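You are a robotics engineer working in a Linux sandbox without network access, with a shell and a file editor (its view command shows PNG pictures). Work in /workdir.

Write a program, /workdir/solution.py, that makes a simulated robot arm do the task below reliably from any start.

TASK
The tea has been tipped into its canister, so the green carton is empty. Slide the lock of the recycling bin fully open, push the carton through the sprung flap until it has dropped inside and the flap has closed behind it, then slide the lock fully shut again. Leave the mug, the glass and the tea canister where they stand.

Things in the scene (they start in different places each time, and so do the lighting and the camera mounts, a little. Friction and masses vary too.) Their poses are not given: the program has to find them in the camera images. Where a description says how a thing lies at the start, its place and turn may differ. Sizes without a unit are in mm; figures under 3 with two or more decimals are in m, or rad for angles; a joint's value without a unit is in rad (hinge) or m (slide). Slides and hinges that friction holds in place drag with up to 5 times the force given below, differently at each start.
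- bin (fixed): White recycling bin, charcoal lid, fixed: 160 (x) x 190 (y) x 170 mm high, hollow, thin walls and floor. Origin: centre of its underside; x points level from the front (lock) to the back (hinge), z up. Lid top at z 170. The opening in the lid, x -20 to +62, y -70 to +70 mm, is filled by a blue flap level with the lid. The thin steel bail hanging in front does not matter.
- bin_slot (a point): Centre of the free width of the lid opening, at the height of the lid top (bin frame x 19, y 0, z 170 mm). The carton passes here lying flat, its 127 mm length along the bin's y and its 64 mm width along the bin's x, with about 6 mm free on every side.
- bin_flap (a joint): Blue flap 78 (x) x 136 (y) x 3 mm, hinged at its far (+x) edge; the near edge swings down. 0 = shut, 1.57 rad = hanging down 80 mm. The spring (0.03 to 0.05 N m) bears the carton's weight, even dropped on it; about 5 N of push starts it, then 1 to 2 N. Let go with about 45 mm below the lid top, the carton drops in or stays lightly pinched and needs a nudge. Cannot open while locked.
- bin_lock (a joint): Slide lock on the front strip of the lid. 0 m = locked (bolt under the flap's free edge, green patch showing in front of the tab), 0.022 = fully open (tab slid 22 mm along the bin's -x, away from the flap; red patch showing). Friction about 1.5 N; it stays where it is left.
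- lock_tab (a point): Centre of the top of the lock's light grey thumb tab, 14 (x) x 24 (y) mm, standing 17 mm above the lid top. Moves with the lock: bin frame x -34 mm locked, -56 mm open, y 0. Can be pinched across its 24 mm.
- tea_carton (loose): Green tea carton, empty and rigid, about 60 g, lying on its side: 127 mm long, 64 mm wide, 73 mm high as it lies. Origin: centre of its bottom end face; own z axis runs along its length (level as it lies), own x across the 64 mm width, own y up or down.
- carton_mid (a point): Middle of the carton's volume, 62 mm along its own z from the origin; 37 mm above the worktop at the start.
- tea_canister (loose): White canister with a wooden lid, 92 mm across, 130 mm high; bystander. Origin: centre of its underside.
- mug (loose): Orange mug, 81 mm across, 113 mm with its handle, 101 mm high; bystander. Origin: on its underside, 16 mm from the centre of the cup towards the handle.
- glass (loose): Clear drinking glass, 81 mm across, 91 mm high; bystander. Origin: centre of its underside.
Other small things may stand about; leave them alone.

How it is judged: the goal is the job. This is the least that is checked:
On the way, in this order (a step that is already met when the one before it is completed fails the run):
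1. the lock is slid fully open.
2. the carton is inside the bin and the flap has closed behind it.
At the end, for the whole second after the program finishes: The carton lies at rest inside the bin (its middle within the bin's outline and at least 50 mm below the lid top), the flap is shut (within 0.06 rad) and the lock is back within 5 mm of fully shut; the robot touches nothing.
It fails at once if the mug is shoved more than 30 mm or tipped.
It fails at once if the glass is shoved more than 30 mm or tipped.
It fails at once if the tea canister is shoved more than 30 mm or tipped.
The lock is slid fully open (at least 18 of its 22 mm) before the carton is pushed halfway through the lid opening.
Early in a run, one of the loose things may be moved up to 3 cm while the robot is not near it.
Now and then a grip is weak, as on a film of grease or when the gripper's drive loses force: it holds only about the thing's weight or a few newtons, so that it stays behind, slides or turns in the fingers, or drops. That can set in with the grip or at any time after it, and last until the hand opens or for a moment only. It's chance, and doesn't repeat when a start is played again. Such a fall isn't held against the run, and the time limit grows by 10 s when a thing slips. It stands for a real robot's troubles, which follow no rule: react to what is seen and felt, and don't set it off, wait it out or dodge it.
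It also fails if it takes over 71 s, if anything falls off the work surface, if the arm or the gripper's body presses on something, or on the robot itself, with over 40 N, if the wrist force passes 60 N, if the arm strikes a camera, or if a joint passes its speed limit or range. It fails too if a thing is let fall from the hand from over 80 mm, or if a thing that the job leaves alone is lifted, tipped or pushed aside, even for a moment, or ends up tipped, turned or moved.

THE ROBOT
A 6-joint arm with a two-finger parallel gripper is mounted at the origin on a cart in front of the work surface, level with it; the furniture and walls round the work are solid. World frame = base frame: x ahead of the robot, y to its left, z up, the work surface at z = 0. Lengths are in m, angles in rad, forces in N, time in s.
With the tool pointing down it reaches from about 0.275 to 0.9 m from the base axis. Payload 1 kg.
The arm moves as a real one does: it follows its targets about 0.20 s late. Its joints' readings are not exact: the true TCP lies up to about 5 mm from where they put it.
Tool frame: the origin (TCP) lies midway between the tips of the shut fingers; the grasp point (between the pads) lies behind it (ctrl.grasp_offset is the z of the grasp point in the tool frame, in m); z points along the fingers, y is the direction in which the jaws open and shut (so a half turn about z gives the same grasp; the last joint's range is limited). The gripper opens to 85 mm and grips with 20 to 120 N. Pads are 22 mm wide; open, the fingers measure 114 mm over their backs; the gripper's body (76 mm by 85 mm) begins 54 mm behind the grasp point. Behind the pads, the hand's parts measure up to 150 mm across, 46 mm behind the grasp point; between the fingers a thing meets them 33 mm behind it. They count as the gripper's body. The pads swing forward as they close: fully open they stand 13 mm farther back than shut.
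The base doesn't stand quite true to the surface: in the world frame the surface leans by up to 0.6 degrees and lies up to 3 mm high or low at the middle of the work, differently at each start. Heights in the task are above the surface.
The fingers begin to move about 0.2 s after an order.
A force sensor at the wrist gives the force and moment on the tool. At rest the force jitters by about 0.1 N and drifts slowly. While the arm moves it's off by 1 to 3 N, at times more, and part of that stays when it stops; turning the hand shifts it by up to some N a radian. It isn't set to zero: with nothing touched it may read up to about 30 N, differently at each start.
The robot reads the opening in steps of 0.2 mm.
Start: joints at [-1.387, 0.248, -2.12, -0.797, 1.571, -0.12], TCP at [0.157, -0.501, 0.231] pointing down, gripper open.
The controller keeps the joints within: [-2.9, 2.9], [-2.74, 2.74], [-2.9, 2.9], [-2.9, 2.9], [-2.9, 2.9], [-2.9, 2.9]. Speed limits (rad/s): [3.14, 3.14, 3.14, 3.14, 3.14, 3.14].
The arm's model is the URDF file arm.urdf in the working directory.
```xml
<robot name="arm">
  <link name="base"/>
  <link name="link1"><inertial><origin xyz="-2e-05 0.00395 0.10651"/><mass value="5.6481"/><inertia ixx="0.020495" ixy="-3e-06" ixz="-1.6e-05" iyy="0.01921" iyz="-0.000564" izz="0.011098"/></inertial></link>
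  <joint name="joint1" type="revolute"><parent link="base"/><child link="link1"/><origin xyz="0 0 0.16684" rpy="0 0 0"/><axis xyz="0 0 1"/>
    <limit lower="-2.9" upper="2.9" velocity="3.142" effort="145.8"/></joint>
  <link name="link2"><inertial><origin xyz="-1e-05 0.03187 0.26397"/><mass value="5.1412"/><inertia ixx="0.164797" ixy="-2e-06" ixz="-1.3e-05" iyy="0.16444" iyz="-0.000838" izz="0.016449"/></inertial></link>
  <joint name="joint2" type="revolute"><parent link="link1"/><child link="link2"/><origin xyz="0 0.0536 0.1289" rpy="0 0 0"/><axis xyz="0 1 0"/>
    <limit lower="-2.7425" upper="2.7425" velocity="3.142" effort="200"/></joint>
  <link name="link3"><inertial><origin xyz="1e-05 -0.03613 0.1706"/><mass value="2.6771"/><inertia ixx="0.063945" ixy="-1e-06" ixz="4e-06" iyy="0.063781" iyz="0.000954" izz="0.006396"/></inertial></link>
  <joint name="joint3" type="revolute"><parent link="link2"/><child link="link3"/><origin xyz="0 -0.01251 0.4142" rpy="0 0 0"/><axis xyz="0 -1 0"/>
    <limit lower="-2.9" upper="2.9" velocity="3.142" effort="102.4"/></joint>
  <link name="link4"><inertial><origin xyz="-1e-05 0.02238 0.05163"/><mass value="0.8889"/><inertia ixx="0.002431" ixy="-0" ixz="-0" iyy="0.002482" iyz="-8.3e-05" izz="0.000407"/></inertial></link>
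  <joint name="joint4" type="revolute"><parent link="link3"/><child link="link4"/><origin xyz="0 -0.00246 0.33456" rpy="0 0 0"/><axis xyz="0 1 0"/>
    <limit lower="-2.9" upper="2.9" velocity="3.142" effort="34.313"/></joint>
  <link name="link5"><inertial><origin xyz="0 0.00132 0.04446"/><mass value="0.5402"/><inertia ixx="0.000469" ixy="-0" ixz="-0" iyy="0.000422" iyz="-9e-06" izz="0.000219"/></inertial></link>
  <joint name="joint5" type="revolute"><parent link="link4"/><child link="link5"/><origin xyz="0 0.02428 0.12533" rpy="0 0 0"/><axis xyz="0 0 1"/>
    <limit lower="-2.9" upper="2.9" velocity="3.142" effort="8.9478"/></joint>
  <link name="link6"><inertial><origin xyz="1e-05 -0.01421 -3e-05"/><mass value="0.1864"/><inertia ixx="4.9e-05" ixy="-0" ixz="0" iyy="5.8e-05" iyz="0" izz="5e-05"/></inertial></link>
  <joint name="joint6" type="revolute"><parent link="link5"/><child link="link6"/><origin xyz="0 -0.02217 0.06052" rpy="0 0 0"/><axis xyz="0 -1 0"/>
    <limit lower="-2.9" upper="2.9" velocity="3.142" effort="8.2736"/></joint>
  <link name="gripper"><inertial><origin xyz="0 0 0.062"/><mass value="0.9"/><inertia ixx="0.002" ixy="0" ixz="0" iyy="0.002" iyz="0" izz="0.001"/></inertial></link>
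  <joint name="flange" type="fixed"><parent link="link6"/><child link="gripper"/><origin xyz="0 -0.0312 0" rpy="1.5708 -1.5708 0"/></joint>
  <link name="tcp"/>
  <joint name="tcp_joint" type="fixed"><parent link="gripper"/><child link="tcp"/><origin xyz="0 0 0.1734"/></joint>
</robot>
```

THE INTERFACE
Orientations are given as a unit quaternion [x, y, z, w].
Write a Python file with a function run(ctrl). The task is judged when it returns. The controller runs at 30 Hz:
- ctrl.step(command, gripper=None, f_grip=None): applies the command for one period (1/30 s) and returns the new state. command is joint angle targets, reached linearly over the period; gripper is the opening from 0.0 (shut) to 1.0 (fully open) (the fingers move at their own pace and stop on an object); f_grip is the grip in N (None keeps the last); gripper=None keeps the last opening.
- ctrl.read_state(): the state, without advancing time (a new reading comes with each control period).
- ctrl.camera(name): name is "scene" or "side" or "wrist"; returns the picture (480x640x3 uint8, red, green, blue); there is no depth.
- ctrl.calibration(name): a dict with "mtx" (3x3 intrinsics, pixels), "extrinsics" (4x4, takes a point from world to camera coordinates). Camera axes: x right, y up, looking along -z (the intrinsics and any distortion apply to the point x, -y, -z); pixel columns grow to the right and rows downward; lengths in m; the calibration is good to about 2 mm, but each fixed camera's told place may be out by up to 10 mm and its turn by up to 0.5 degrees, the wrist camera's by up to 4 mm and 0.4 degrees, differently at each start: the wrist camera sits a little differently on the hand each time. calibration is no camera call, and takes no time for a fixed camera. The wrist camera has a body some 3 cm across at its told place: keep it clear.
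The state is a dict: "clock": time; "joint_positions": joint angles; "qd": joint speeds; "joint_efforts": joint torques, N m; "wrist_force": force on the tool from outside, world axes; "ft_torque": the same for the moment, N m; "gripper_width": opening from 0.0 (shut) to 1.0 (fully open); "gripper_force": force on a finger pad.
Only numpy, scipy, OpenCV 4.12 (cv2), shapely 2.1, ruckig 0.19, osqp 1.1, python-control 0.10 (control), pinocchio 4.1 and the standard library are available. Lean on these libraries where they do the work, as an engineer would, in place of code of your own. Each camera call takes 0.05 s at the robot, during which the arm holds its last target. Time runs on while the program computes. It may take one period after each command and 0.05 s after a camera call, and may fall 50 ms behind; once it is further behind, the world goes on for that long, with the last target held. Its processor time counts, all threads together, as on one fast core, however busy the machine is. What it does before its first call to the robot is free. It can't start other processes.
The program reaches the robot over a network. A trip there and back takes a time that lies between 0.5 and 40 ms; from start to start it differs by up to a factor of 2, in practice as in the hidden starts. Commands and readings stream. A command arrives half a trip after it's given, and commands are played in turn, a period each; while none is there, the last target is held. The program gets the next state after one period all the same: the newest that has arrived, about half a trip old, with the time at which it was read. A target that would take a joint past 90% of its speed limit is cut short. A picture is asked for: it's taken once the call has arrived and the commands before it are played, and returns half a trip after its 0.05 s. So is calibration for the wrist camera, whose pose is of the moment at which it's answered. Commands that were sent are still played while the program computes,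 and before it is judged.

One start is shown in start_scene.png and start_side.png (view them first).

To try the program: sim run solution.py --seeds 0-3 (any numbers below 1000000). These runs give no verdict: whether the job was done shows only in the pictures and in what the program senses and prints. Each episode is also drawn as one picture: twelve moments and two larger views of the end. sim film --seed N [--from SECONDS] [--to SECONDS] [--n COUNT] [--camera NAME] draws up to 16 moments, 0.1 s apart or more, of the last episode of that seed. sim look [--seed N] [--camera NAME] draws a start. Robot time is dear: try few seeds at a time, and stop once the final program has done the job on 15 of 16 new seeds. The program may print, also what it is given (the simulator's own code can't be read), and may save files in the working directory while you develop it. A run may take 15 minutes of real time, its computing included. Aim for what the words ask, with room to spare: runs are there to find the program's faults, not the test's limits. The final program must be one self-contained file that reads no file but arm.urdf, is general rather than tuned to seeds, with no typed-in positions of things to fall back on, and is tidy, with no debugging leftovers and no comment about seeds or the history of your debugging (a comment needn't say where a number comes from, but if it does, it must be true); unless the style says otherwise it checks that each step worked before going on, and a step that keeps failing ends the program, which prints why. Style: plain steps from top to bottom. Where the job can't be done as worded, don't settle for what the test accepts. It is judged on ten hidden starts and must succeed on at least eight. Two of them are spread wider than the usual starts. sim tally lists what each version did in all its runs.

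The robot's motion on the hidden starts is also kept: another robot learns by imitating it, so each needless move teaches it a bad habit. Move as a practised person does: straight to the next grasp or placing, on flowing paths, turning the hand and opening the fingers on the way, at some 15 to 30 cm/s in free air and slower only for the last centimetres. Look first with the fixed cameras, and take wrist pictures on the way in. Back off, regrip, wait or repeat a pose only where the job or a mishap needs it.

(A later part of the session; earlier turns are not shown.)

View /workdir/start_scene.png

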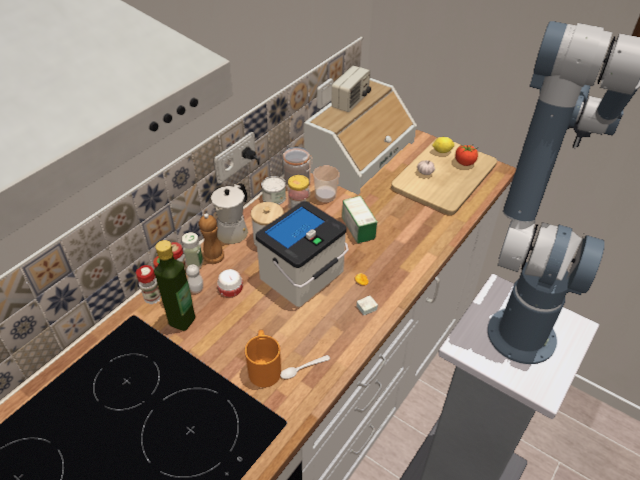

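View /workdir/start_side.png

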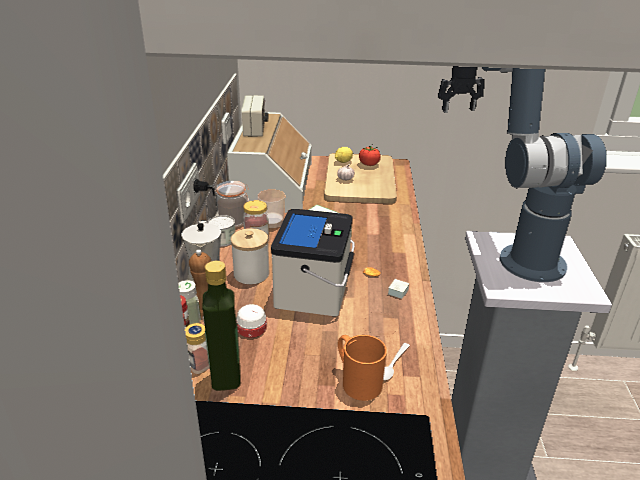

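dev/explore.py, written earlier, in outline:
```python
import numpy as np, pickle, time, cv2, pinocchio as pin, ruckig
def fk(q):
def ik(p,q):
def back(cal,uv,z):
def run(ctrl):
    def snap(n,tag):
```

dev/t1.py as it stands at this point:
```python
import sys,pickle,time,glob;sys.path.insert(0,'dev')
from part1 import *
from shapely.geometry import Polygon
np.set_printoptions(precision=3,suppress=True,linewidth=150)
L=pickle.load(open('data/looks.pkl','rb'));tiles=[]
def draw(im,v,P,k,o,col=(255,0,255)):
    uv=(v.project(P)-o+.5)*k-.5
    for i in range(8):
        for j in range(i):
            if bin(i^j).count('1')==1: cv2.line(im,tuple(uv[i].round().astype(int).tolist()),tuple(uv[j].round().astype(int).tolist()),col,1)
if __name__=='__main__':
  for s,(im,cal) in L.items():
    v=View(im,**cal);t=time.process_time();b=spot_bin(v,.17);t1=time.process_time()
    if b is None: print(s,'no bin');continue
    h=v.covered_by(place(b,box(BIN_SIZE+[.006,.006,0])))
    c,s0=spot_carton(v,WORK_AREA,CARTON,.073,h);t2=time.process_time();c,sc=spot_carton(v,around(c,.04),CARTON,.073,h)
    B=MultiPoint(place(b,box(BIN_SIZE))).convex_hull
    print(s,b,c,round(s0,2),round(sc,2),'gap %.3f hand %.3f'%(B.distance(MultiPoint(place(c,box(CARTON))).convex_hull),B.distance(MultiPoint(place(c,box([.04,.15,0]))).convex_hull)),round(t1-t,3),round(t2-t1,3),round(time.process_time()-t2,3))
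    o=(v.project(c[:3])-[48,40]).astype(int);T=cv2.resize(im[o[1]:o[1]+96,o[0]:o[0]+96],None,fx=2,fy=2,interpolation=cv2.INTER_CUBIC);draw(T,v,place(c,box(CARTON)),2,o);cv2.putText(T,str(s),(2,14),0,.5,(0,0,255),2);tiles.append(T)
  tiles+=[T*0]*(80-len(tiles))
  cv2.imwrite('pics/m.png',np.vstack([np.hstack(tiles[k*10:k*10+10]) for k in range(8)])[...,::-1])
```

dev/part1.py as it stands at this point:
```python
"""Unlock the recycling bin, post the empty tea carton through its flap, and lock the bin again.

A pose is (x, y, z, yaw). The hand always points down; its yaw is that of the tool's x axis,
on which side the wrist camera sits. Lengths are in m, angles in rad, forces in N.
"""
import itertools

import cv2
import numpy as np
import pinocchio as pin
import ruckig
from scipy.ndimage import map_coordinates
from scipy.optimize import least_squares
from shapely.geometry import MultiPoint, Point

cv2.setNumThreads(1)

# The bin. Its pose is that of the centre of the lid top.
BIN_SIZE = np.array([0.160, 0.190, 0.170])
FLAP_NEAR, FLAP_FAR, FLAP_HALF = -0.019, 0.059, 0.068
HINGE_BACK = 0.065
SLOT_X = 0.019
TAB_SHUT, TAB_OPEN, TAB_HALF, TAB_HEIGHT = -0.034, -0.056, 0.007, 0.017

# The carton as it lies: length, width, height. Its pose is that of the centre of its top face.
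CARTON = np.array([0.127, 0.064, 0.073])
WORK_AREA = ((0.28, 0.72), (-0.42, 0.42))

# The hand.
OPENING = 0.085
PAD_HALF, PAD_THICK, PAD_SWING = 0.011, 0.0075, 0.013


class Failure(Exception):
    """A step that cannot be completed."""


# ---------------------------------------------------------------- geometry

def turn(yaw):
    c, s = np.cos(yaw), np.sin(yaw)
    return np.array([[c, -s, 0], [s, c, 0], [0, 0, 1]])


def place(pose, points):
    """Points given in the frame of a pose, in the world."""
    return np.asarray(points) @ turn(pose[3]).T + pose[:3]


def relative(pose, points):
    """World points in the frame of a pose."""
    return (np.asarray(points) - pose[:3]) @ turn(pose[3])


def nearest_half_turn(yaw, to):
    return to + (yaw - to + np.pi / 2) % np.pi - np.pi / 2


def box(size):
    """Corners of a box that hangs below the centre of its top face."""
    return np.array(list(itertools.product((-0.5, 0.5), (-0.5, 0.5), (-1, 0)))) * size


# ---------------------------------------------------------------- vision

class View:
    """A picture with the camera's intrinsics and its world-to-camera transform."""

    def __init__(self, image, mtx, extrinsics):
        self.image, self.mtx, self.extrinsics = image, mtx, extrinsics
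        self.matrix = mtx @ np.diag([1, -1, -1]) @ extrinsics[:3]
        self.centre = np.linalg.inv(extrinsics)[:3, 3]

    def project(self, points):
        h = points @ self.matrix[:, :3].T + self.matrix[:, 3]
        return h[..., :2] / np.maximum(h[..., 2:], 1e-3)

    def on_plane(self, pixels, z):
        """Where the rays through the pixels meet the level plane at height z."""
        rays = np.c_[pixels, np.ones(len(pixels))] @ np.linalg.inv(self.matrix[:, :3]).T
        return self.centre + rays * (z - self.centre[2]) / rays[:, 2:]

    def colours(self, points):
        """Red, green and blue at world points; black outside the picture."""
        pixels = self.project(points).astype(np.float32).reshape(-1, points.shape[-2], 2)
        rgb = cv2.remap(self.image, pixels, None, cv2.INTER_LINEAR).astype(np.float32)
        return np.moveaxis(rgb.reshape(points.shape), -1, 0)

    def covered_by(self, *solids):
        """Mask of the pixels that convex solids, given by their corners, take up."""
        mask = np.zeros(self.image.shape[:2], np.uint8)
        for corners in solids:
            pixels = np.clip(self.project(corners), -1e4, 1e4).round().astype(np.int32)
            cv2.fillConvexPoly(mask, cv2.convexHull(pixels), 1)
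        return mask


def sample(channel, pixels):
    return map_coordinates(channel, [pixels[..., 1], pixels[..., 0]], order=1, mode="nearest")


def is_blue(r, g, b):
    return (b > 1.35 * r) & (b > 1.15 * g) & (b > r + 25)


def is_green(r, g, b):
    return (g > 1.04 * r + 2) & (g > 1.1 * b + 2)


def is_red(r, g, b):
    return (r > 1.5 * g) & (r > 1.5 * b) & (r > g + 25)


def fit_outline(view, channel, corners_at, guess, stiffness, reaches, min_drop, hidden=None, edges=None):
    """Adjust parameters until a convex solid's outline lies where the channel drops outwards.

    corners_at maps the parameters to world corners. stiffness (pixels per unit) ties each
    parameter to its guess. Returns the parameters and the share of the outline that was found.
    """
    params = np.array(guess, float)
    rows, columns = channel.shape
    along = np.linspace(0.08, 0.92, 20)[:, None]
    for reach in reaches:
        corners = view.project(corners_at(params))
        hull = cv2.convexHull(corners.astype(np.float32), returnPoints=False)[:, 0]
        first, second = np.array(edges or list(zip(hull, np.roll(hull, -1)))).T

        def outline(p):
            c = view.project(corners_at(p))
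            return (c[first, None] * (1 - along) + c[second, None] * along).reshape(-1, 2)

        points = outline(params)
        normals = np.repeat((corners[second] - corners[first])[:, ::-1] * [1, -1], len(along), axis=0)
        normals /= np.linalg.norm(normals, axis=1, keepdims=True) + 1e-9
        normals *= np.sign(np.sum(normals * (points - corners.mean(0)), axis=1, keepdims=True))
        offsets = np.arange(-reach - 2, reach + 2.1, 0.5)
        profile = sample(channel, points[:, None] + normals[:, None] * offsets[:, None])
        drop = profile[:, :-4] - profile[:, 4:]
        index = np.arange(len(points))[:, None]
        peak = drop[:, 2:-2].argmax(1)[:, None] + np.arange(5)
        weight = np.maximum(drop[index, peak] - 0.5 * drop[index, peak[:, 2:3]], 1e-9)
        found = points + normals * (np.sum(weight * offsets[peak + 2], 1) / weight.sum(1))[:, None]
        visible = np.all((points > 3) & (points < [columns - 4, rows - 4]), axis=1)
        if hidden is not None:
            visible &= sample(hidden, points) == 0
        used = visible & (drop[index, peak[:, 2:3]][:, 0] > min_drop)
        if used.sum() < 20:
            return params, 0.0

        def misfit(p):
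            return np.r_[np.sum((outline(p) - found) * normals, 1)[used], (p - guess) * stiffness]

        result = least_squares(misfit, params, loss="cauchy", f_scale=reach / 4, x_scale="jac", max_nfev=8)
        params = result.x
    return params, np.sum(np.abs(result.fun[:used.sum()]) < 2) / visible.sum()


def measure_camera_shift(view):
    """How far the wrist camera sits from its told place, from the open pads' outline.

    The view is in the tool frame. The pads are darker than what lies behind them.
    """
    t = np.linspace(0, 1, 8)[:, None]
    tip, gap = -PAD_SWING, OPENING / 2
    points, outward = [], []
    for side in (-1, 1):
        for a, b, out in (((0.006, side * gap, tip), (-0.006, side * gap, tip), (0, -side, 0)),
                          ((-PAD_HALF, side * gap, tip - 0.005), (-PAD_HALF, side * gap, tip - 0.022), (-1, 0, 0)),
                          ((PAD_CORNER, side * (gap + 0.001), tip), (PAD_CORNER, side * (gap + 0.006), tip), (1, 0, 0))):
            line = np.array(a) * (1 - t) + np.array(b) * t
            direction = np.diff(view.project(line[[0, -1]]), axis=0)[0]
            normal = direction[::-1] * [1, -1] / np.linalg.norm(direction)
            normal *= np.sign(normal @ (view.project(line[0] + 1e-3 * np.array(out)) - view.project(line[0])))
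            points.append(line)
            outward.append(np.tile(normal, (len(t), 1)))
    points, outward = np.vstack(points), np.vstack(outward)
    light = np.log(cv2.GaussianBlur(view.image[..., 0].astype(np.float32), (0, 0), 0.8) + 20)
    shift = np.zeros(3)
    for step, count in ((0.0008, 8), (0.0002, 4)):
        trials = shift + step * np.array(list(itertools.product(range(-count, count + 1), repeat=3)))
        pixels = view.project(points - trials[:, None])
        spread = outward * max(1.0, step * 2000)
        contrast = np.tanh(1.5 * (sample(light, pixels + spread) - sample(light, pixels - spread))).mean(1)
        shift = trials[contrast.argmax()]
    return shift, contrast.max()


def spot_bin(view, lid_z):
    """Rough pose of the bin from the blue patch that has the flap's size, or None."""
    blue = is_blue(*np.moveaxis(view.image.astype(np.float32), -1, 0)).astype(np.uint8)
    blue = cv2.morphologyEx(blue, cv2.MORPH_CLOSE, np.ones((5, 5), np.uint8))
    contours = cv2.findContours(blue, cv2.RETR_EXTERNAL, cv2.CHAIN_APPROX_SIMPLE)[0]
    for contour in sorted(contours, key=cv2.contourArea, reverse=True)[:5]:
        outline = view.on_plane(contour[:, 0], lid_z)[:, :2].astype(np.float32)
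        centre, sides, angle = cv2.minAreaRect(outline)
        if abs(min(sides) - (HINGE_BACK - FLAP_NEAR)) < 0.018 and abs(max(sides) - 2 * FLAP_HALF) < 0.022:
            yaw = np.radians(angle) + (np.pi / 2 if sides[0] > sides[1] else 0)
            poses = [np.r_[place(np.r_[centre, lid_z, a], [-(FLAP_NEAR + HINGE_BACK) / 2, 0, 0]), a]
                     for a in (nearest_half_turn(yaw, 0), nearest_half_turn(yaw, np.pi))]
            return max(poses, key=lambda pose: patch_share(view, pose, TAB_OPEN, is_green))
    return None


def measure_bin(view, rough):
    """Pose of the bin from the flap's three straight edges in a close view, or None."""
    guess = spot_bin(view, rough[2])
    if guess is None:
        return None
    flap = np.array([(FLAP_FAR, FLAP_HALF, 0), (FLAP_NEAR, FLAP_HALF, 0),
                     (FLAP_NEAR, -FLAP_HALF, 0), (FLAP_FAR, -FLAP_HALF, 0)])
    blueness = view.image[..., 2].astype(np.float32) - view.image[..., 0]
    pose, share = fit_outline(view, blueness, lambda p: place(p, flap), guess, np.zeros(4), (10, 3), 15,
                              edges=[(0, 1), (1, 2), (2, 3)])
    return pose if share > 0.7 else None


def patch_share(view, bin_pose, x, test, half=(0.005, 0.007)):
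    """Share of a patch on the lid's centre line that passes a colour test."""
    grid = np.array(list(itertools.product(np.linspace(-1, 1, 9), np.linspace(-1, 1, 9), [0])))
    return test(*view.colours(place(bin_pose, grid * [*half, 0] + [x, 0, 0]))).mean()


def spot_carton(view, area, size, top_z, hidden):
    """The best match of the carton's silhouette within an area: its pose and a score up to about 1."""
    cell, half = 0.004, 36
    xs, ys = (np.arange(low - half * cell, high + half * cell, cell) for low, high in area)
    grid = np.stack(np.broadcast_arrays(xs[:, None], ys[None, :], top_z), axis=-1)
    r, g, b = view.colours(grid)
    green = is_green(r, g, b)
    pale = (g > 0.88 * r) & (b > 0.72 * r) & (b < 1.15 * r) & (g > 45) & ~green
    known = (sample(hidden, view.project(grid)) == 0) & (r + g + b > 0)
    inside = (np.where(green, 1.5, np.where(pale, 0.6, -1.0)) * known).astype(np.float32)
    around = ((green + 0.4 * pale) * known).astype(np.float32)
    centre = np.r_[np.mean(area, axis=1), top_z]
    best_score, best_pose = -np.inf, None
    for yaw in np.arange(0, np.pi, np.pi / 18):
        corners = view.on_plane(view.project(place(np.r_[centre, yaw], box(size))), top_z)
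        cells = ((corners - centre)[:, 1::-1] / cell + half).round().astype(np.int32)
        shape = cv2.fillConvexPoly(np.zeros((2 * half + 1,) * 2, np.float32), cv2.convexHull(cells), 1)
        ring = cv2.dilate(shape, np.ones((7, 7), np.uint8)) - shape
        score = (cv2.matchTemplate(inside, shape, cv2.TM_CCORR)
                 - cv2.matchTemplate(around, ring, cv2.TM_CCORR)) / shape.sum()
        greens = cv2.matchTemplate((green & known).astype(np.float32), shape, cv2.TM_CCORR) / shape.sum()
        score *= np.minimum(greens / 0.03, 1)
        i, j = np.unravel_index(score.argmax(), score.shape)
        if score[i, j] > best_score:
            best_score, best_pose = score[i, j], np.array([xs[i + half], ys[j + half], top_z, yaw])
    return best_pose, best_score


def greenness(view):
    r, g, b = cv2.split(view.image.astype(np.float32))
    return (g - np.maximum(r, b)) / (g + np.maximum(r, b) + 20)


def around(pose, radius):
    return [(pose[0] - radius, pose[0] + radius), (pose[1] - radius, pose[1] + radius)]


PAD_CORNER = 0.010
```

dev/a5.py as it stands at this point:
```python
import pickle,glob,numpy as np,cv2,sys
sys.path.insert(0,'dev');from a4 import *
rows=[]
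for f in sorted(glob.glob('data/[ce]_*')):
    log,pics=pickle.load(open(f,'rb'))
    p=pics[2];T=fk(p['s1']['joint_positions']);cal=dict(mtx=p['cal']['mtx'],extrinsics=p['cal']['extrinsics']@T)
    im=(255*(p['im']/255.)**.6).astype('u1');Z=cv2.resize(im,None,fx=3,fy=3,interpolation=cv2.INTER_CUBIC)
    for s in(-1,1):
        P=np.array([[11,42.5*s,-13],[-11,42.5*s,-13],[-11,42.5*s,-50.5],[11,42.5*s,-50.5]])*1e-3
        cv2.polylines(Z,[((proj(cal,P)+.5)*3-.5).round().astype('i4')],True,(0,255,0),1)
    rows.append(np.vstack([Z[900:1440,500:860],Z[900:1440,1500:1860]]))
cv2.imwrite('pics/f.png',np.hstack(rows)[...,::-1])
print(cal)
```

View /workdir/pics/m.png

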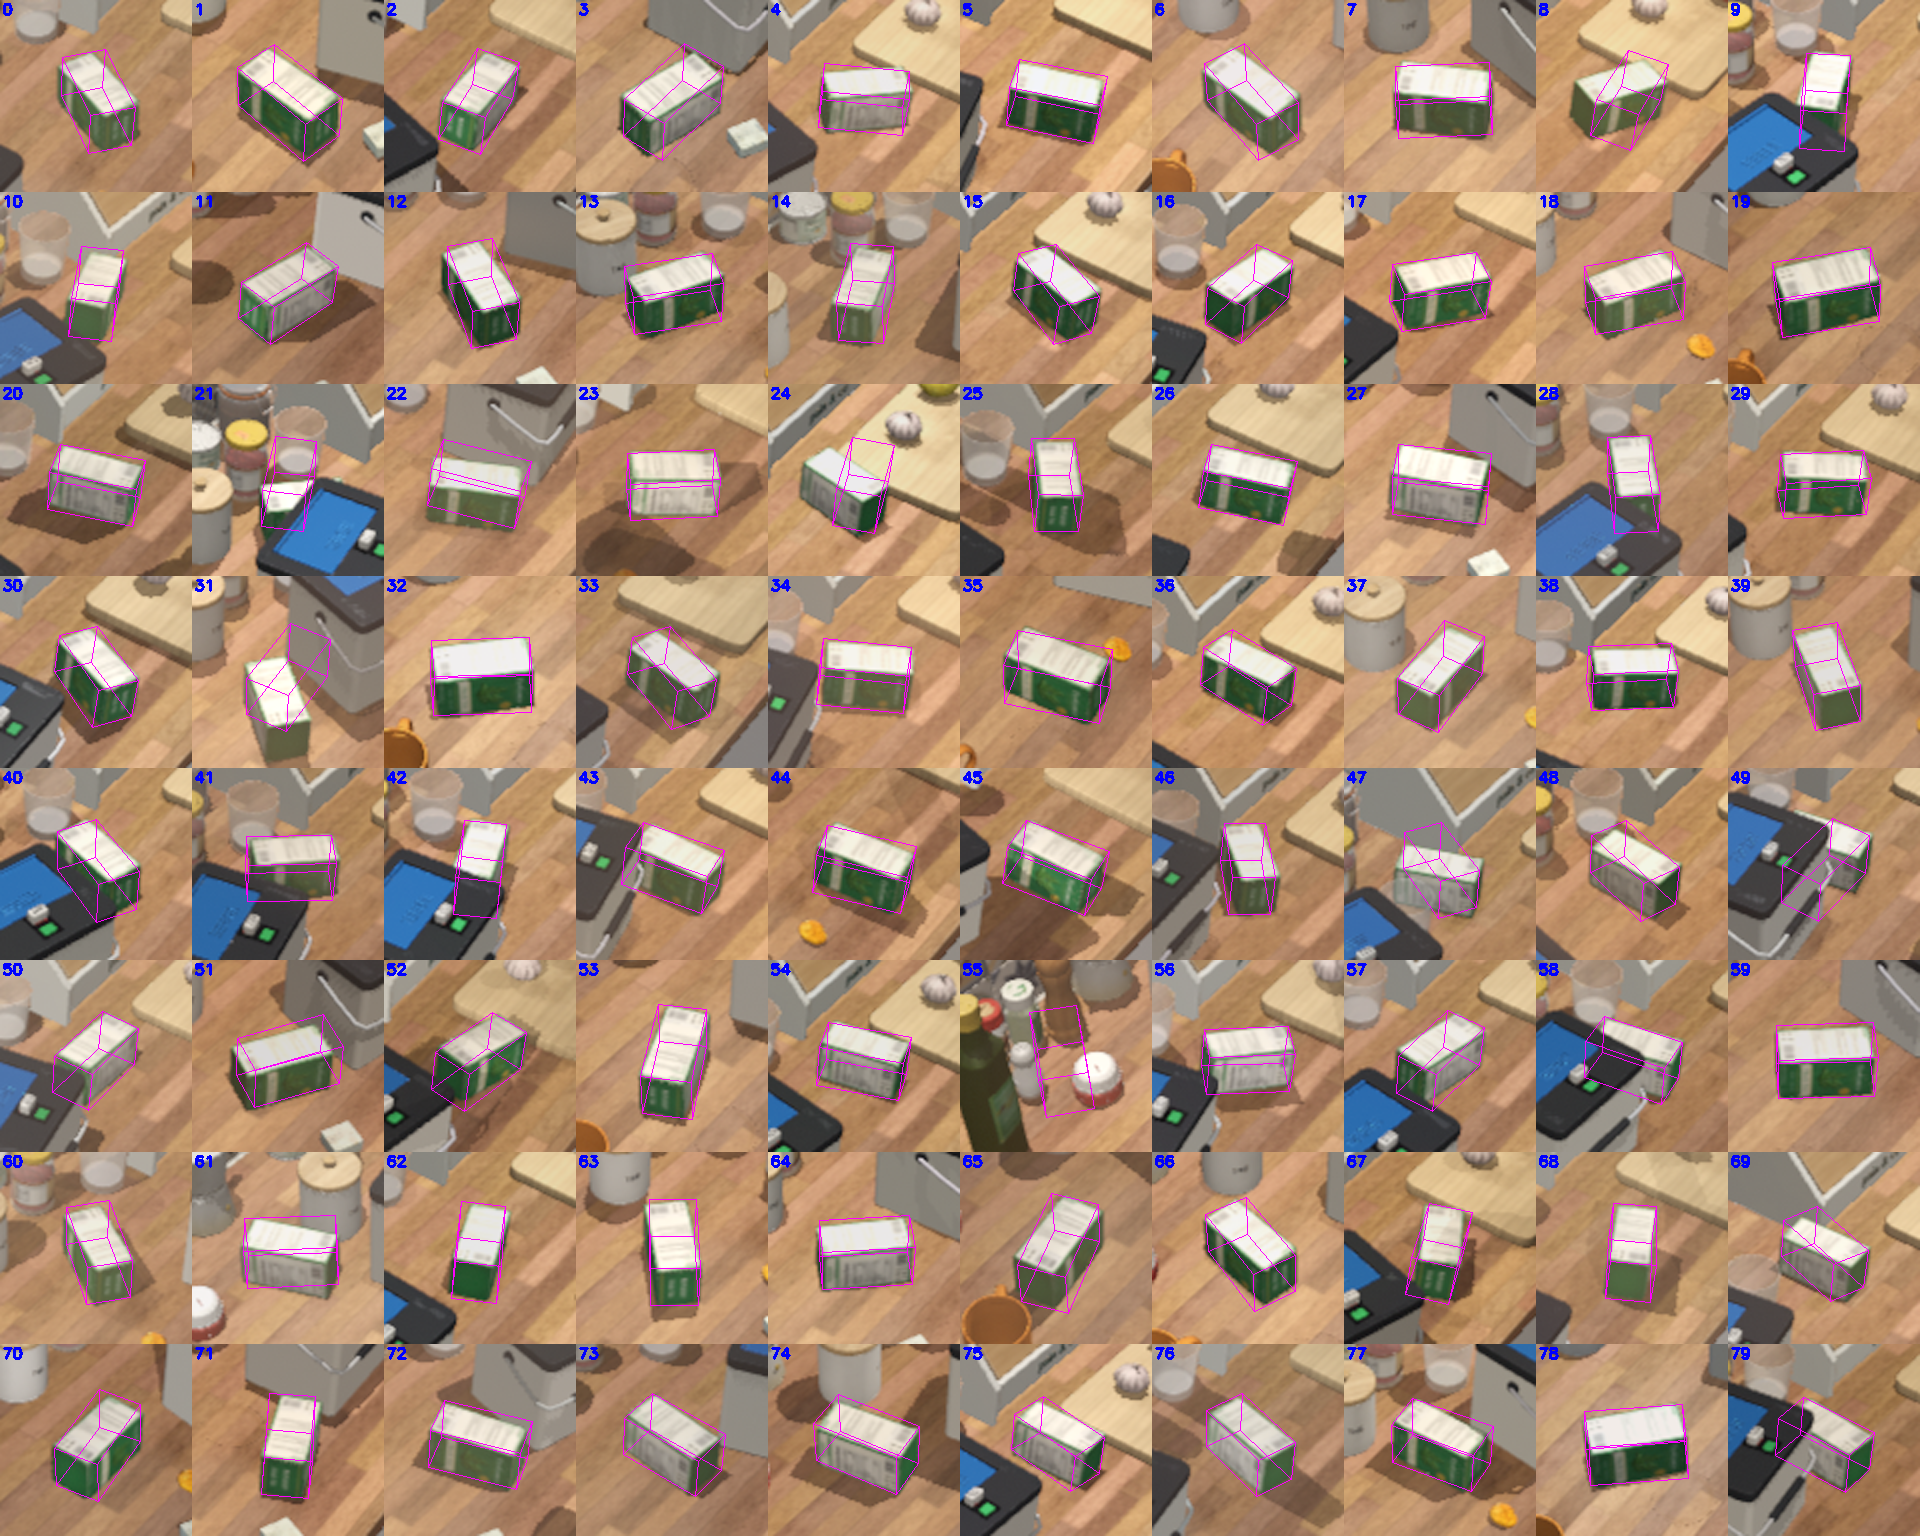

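```bash
cd /workdir; cat > dev/t2.py <<'E'
import sys;sys.path.insert(0,'dev')
from t1 import *
tiles=[]
for s in (13,14,39,61,74,6,10,41,46,48,21,47,55,8,31):
    im,cal=L[s];v=View(im,**cal);b=spot_bin(v,.17);h=v.covered_by(place(b,box(BIN_SIZE+[.006,.006,0])))
    c,s0=spot_carton(v,WORK_AREA,CARTON,.073,h);c,sc=spot_carton(v,around(c,.04),CARTON,.073,h)
    X,Y=np.meshgrid(np.arange(.88,.38,-.00125),np.arange(.35,-.25,-.00125),indexing='ij')
    T=np.moveaxis(v.colours(np.stack([X,Y,X*0+.115],-1)),0,-1).astype('u1').copy()
    for sz,col in(([.03,.15,0],(255,0,255)),([.127,.064,0],(0,255,255))):
        P=place(c,box(sz));cv2.polylines(T,[cv2.convexHull(np.c_[(.35-P[:,1])/.00125,(.88-P[:,0])/.00125].astype('i4'))],True,col,1)
    cv2.putText(T,str(s),(2,20),0,.8,(0,0,255),2);tiles.append(T)
tiles.append(T*0)
cv2.imwrite('pics/m.png',np.vstack([np.hstack(tiles[k*4:k*4+4]) for k in range(4)])[...,::-1])
for s in (8,31):
    im,cal=L[s];v=View(im,**cal)
    for c in ([.42,-.2,.02],[.5,.11,.02]): print(s,v.colours(np.array([c])+np.arange(5)[:,None]*[0,0,.015]).T)
E
python3 dev/t2.py
```

View /workdir/pics/m.png

```text
8 [[ 88. 102.  63.]
 [102. 123.  78.]
 [239. 240. 231.]
 [239. 240. 227.]
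 [239. 236. 216.]]
8 [[139. 127. 114.]
 [ 64.  50.  45.]
 [ 80.  69.  66.]
 [ 82.  71.  68.]
 [ 82.  71.  68.]]
31 [[232. 181. 143.]
 [221. 170. 132.]
 [199. 151. 110.]
 [194. 145. 105.]
 [193. 145. 105.]]
31 [[241. 232. 218.]
 [245. 235. 223.]
 [255. 255. 245.]
 [255. 250. 235.]
 [249. 249. 233.]]
```

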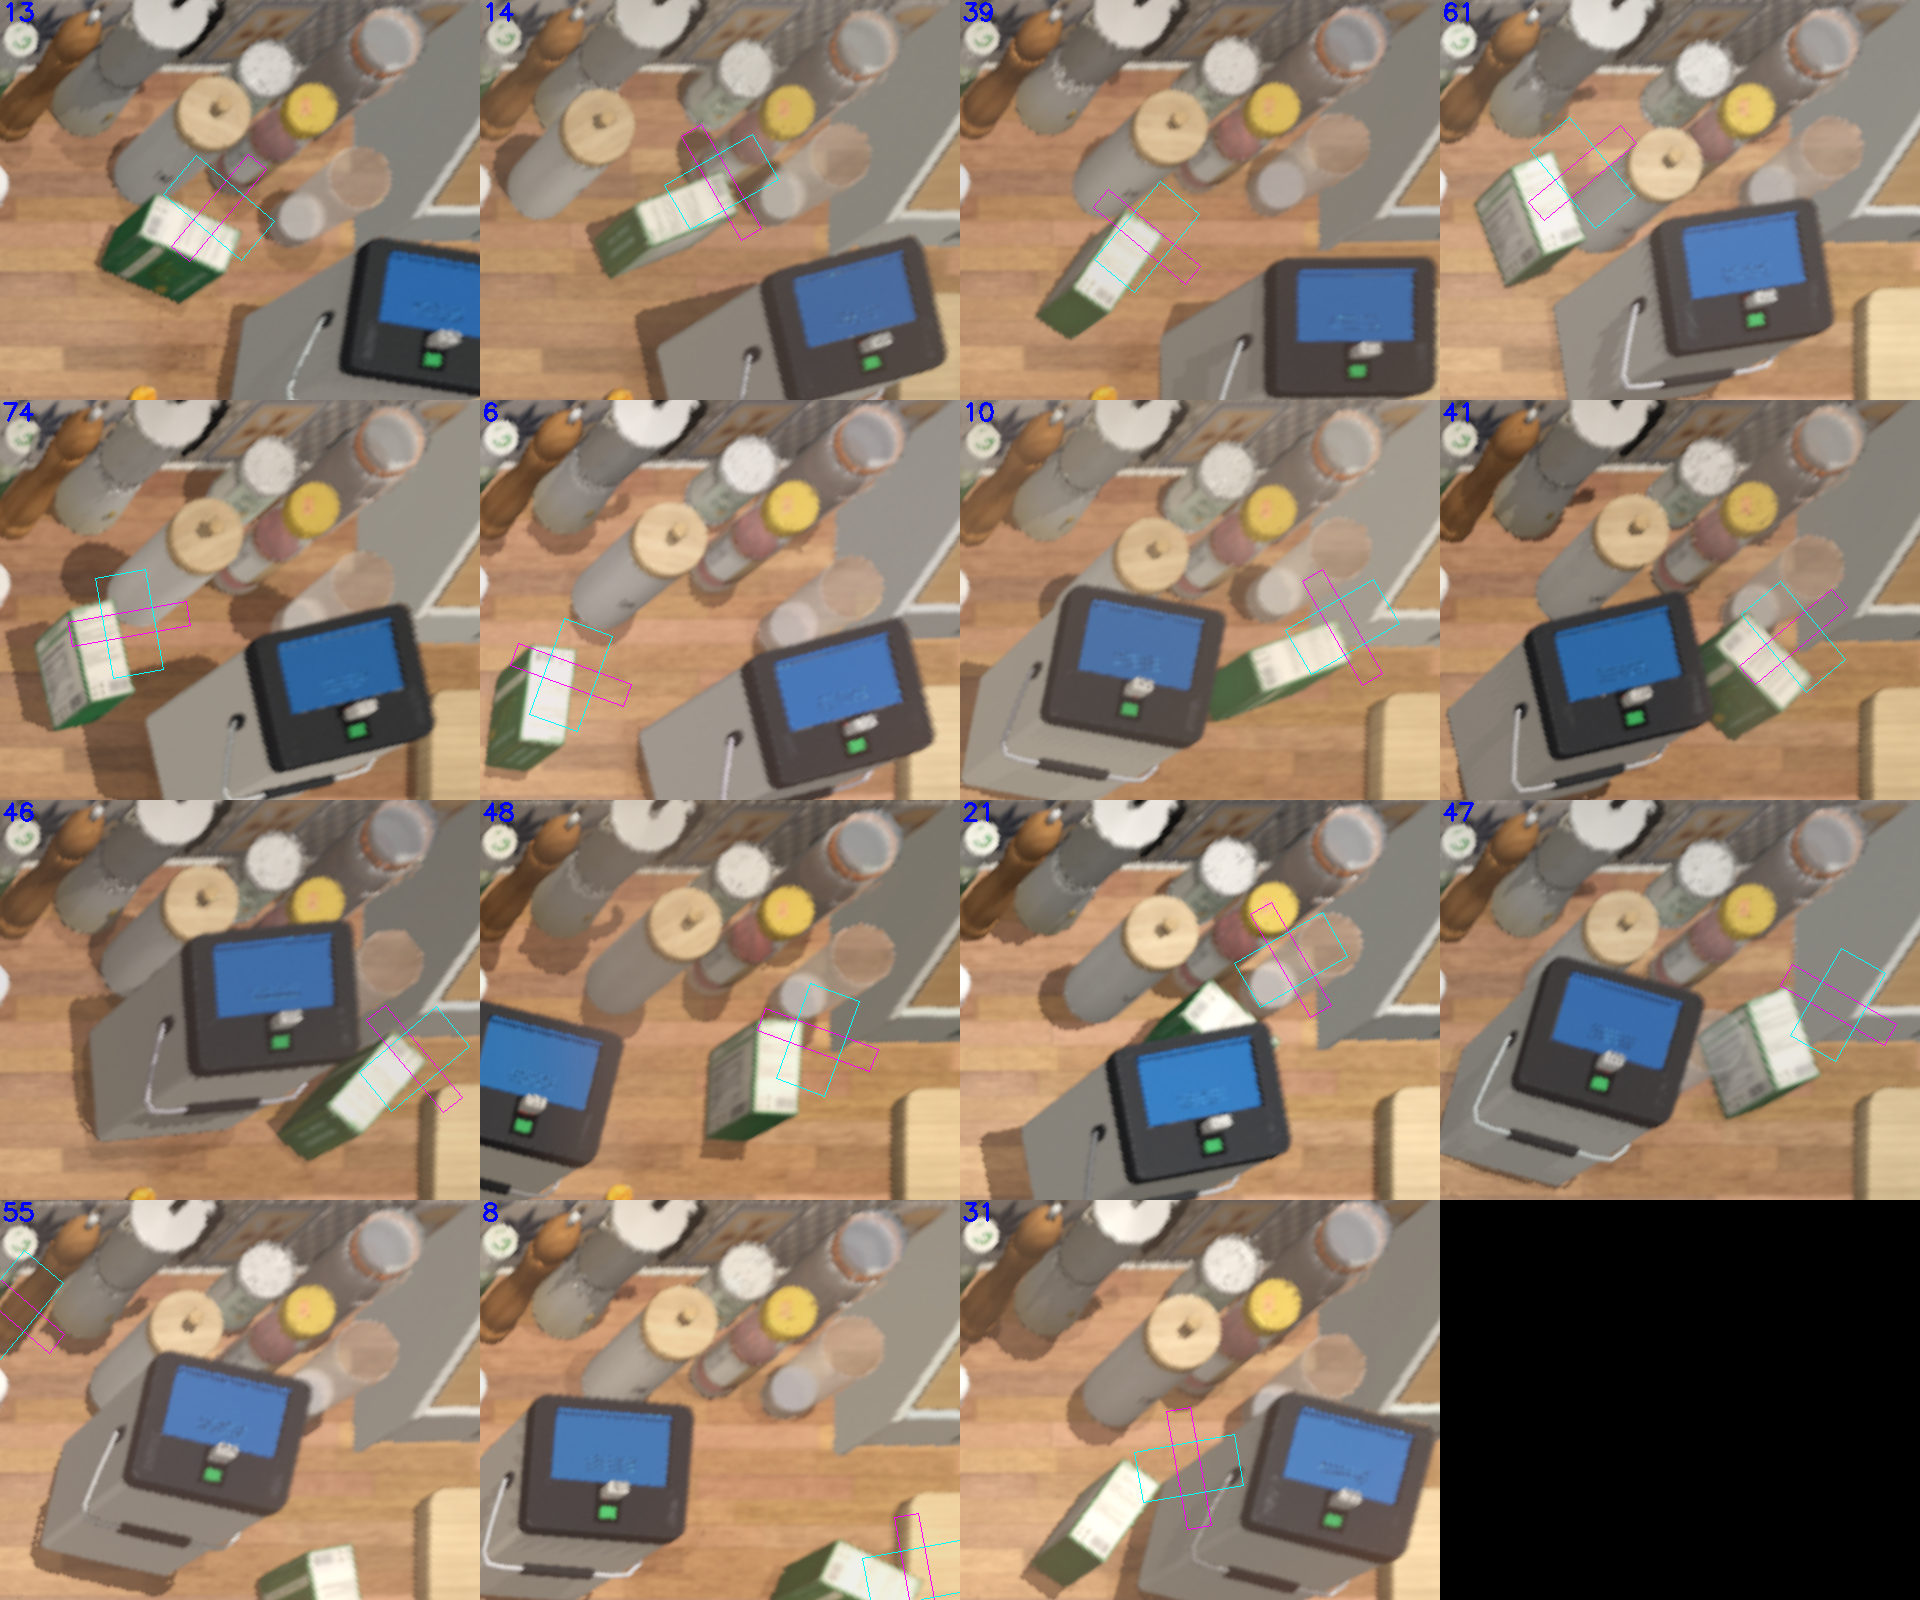

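```bash
cd /workdir; python3 - <<'E'
s=open('dev/part1.py').read()
s=s.replace('''    return (g > 1.04 * r + 2) & (g > 1.1 * b + 2)
''','''    """Green, or the dark olive that it turns into under glare."""
    return ((g > 1.04 * r + 2) & (g > 1.1 * b + 2)) | ((g > 0.96 * r) & (g > 1.2 * b + 2) & (g < 140))


def is_pale(r, g, b):
    return (g > 0.88 * r) & (b > 0.72 * r) & (b < 1.2 * r) & (g > 45)
''')
a=s.index("    green = is_green(r, g, b)\n    pale");b=s.index("def greenness")
s=s[:a]+'''    known = (sample(hidden, view.project(grid)) == 0) & (r + g + b > 0)
    green = (is_green(r, g, b) & known).astype(np.float32)
    pale = (is_pale(r, g, b) & known).astype(np.float32) * (1 - green)
    other = known - green - pale
    for_top, for_side, against = pale + 0.6 * green - other, 0.6 * pale + 1.5 * green - other, green + 0.4 * pale
    centre = np.r_[np.mean(area, axis=1), top_z]
    best_score, best_pose = -np.inf, None
    for yaw in np.arange(0, np.pi, np.pi / 18):
        corners = view.on_plane(view.project(place(np.r_[centre, yaw], box(size))), top_z)
        cells = ((corners - centre)[:, 1::-1] / cell + half).round().astype(np.int32)
        whole, top = (cv2.fillConvexPoly(np.zeros((2 * half + 1,) * 2, np.float32), cv2.convexHull(c), 1)
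                      for c in (cells, cells[1::2].copy()))
        ring = cv2.dilate(whole, np.ones((7, 7), np.uint8)) - whole
        on_top, on_sides, beside, greens = (cv2.matchTemplate(image, shape, cv2.TM_CCORR) / whole.sum() for image, shape
                                            in ((for_top, top), (for_side, whole - top), (against, ring), (green, whole)))
        score = (on_top + on_sides - beside) * np.minimum(greens / 0.03, 1)
        i, j = np.unravel_index(score.argmax(), score.shape)
        if score[i, j] > best_score:
            best_score, best_pose = score[i, j], np.array([xs[i + half], ys[j + half], top_z, yaw])
    return best_pose, best_score


'''+s[b:]
open('dev/part1.py','w').write(s)
E
OMP_NUM_THREADS=1 python3 dev/t1.py | awk '{print $1,$(NF-8),$(NF-7),$(NF-1),$NF}' | column -c 200
cat > dev/t3.py <<'E'
import sys;sys.path.insert(0,'dev')
from t1 import *
import part1
from explore import fk
fs=sorted(glob.glob('data/[ce]_*'))
p=pickle.load(open(fs[0],'rb'))[1][2];T=fk(p['s1']['joint_positions']);cal=dict(mtx=p['cal']['mtx'],extrinsics=p['cal']['extrinsics']@T)
ims=[pickle.load(open(f,'rb'))[1][2]['im'] for f in fs]+[cv2.imread(f'looks/w{s}.png')[...,::-1].copy() for s in range(30)]
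for pc in (0.009,0.010,0.011):
  part1.PAD_CORNER=pc;R=[]
  for im in ims:
    t=time.process_time();sh,c=measure_camera_shift(View(im,**cal));R.append(np.r_[sh*1e3,c,time.process_time()-t])
  R=np.array(R);print(pc,R[5:].mean(0),R[5:].std(0))
  if pc==.01:print(R)
E
python3 dev/t3.py
```

View /workdir/pics/m.png

```text
0.009 [1.193 0.607 1.633 0.834 0.048] [1.696 1.528 1.641 0.054 0.013]
0.01 [1.88  0.653 2.02  0.721 0.049] [1.766 1.539 1.684 0.064 0.013]
[[ 1.2    0.2    3.     0.705  0.062]
 [ 1.     0.4   -2.2    0.656  0.06 ]
 [ 3.6   -0.8    2.4    0.618  0.064]
 [ 3.2    3.2    1.8    0.643  0.063]
 [ 4.4   -0.2    1.2    0.8    0.061]
 [ 3.6   -0.8    2.4    0.619  0.06 ]
 [ 3.2    3.2    1.8    0.643  0.059]
 [ 4.4   -0.2    1.2    0.799  0.06 ]
 [ 1.2    0.2    3.     0.706  0.059]
 [ 1.     0.4   -2.2    0.656  0.065]
 [-1.4   -0.6   -0.2    0.777  0.05 ]
 [ 1.6   -0.8    4.2    0.704  0.032]
 [ 1.6    1.6    2.4    0.722  0.032]
 [ 2.2    1.8    2.8    0.782  0.034]
 [ 1.2   -1.2    2.4    0.706  0.063]
 [ 3.8    2.8   -0.8    0.711  0.064]
 [ 4.4   -0.8    0.6    0.775  0.042]
 [ 0.     0.6    3.6    0.811  0.032]
 [ 1.4   -1.6    3.4    0.702  0.033]
 [ 3.2   -0.6    1.8    0.652  0.053]
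 [ 1.     4.     3.4    0.625  0.063]
 [ 3.4    1.     3.6    0.66   0.064]
 [-1.     1.     4.2    0.793  0.059]
 [ 3.6   -0.2    4.4    0.757  0.059]
 [ 2.4    2.4    1.6    0.696  0.062]
 [ 0.4    0.     2.2    0.559  0.062]
 [-0.2    0.2    2.6    0.815  0.06 ]
 [ 2.6   -0.2    0.4    0.763  0.051]
 [ 2.     0.     5.     0.778  0.034]
 [-1.8    3.4    0.     0.757  0.034]
 [ 3.4    2.8    1.4    0.715  0.033]
 [ 4.6    1.2    2.6    0.755  0.034]
 [ 1.2   -2.     0.     0.754  0.036]
 [-0.4    2.     0.     0.786  0.033]
 [ 3.8    0.     2.8    0.664  0.034]]
0.011 [2.647 0.72  2.44  0.638 0.038] [1.942 1.576 2.018 0.052 0.008]
bash: column: command not found
```

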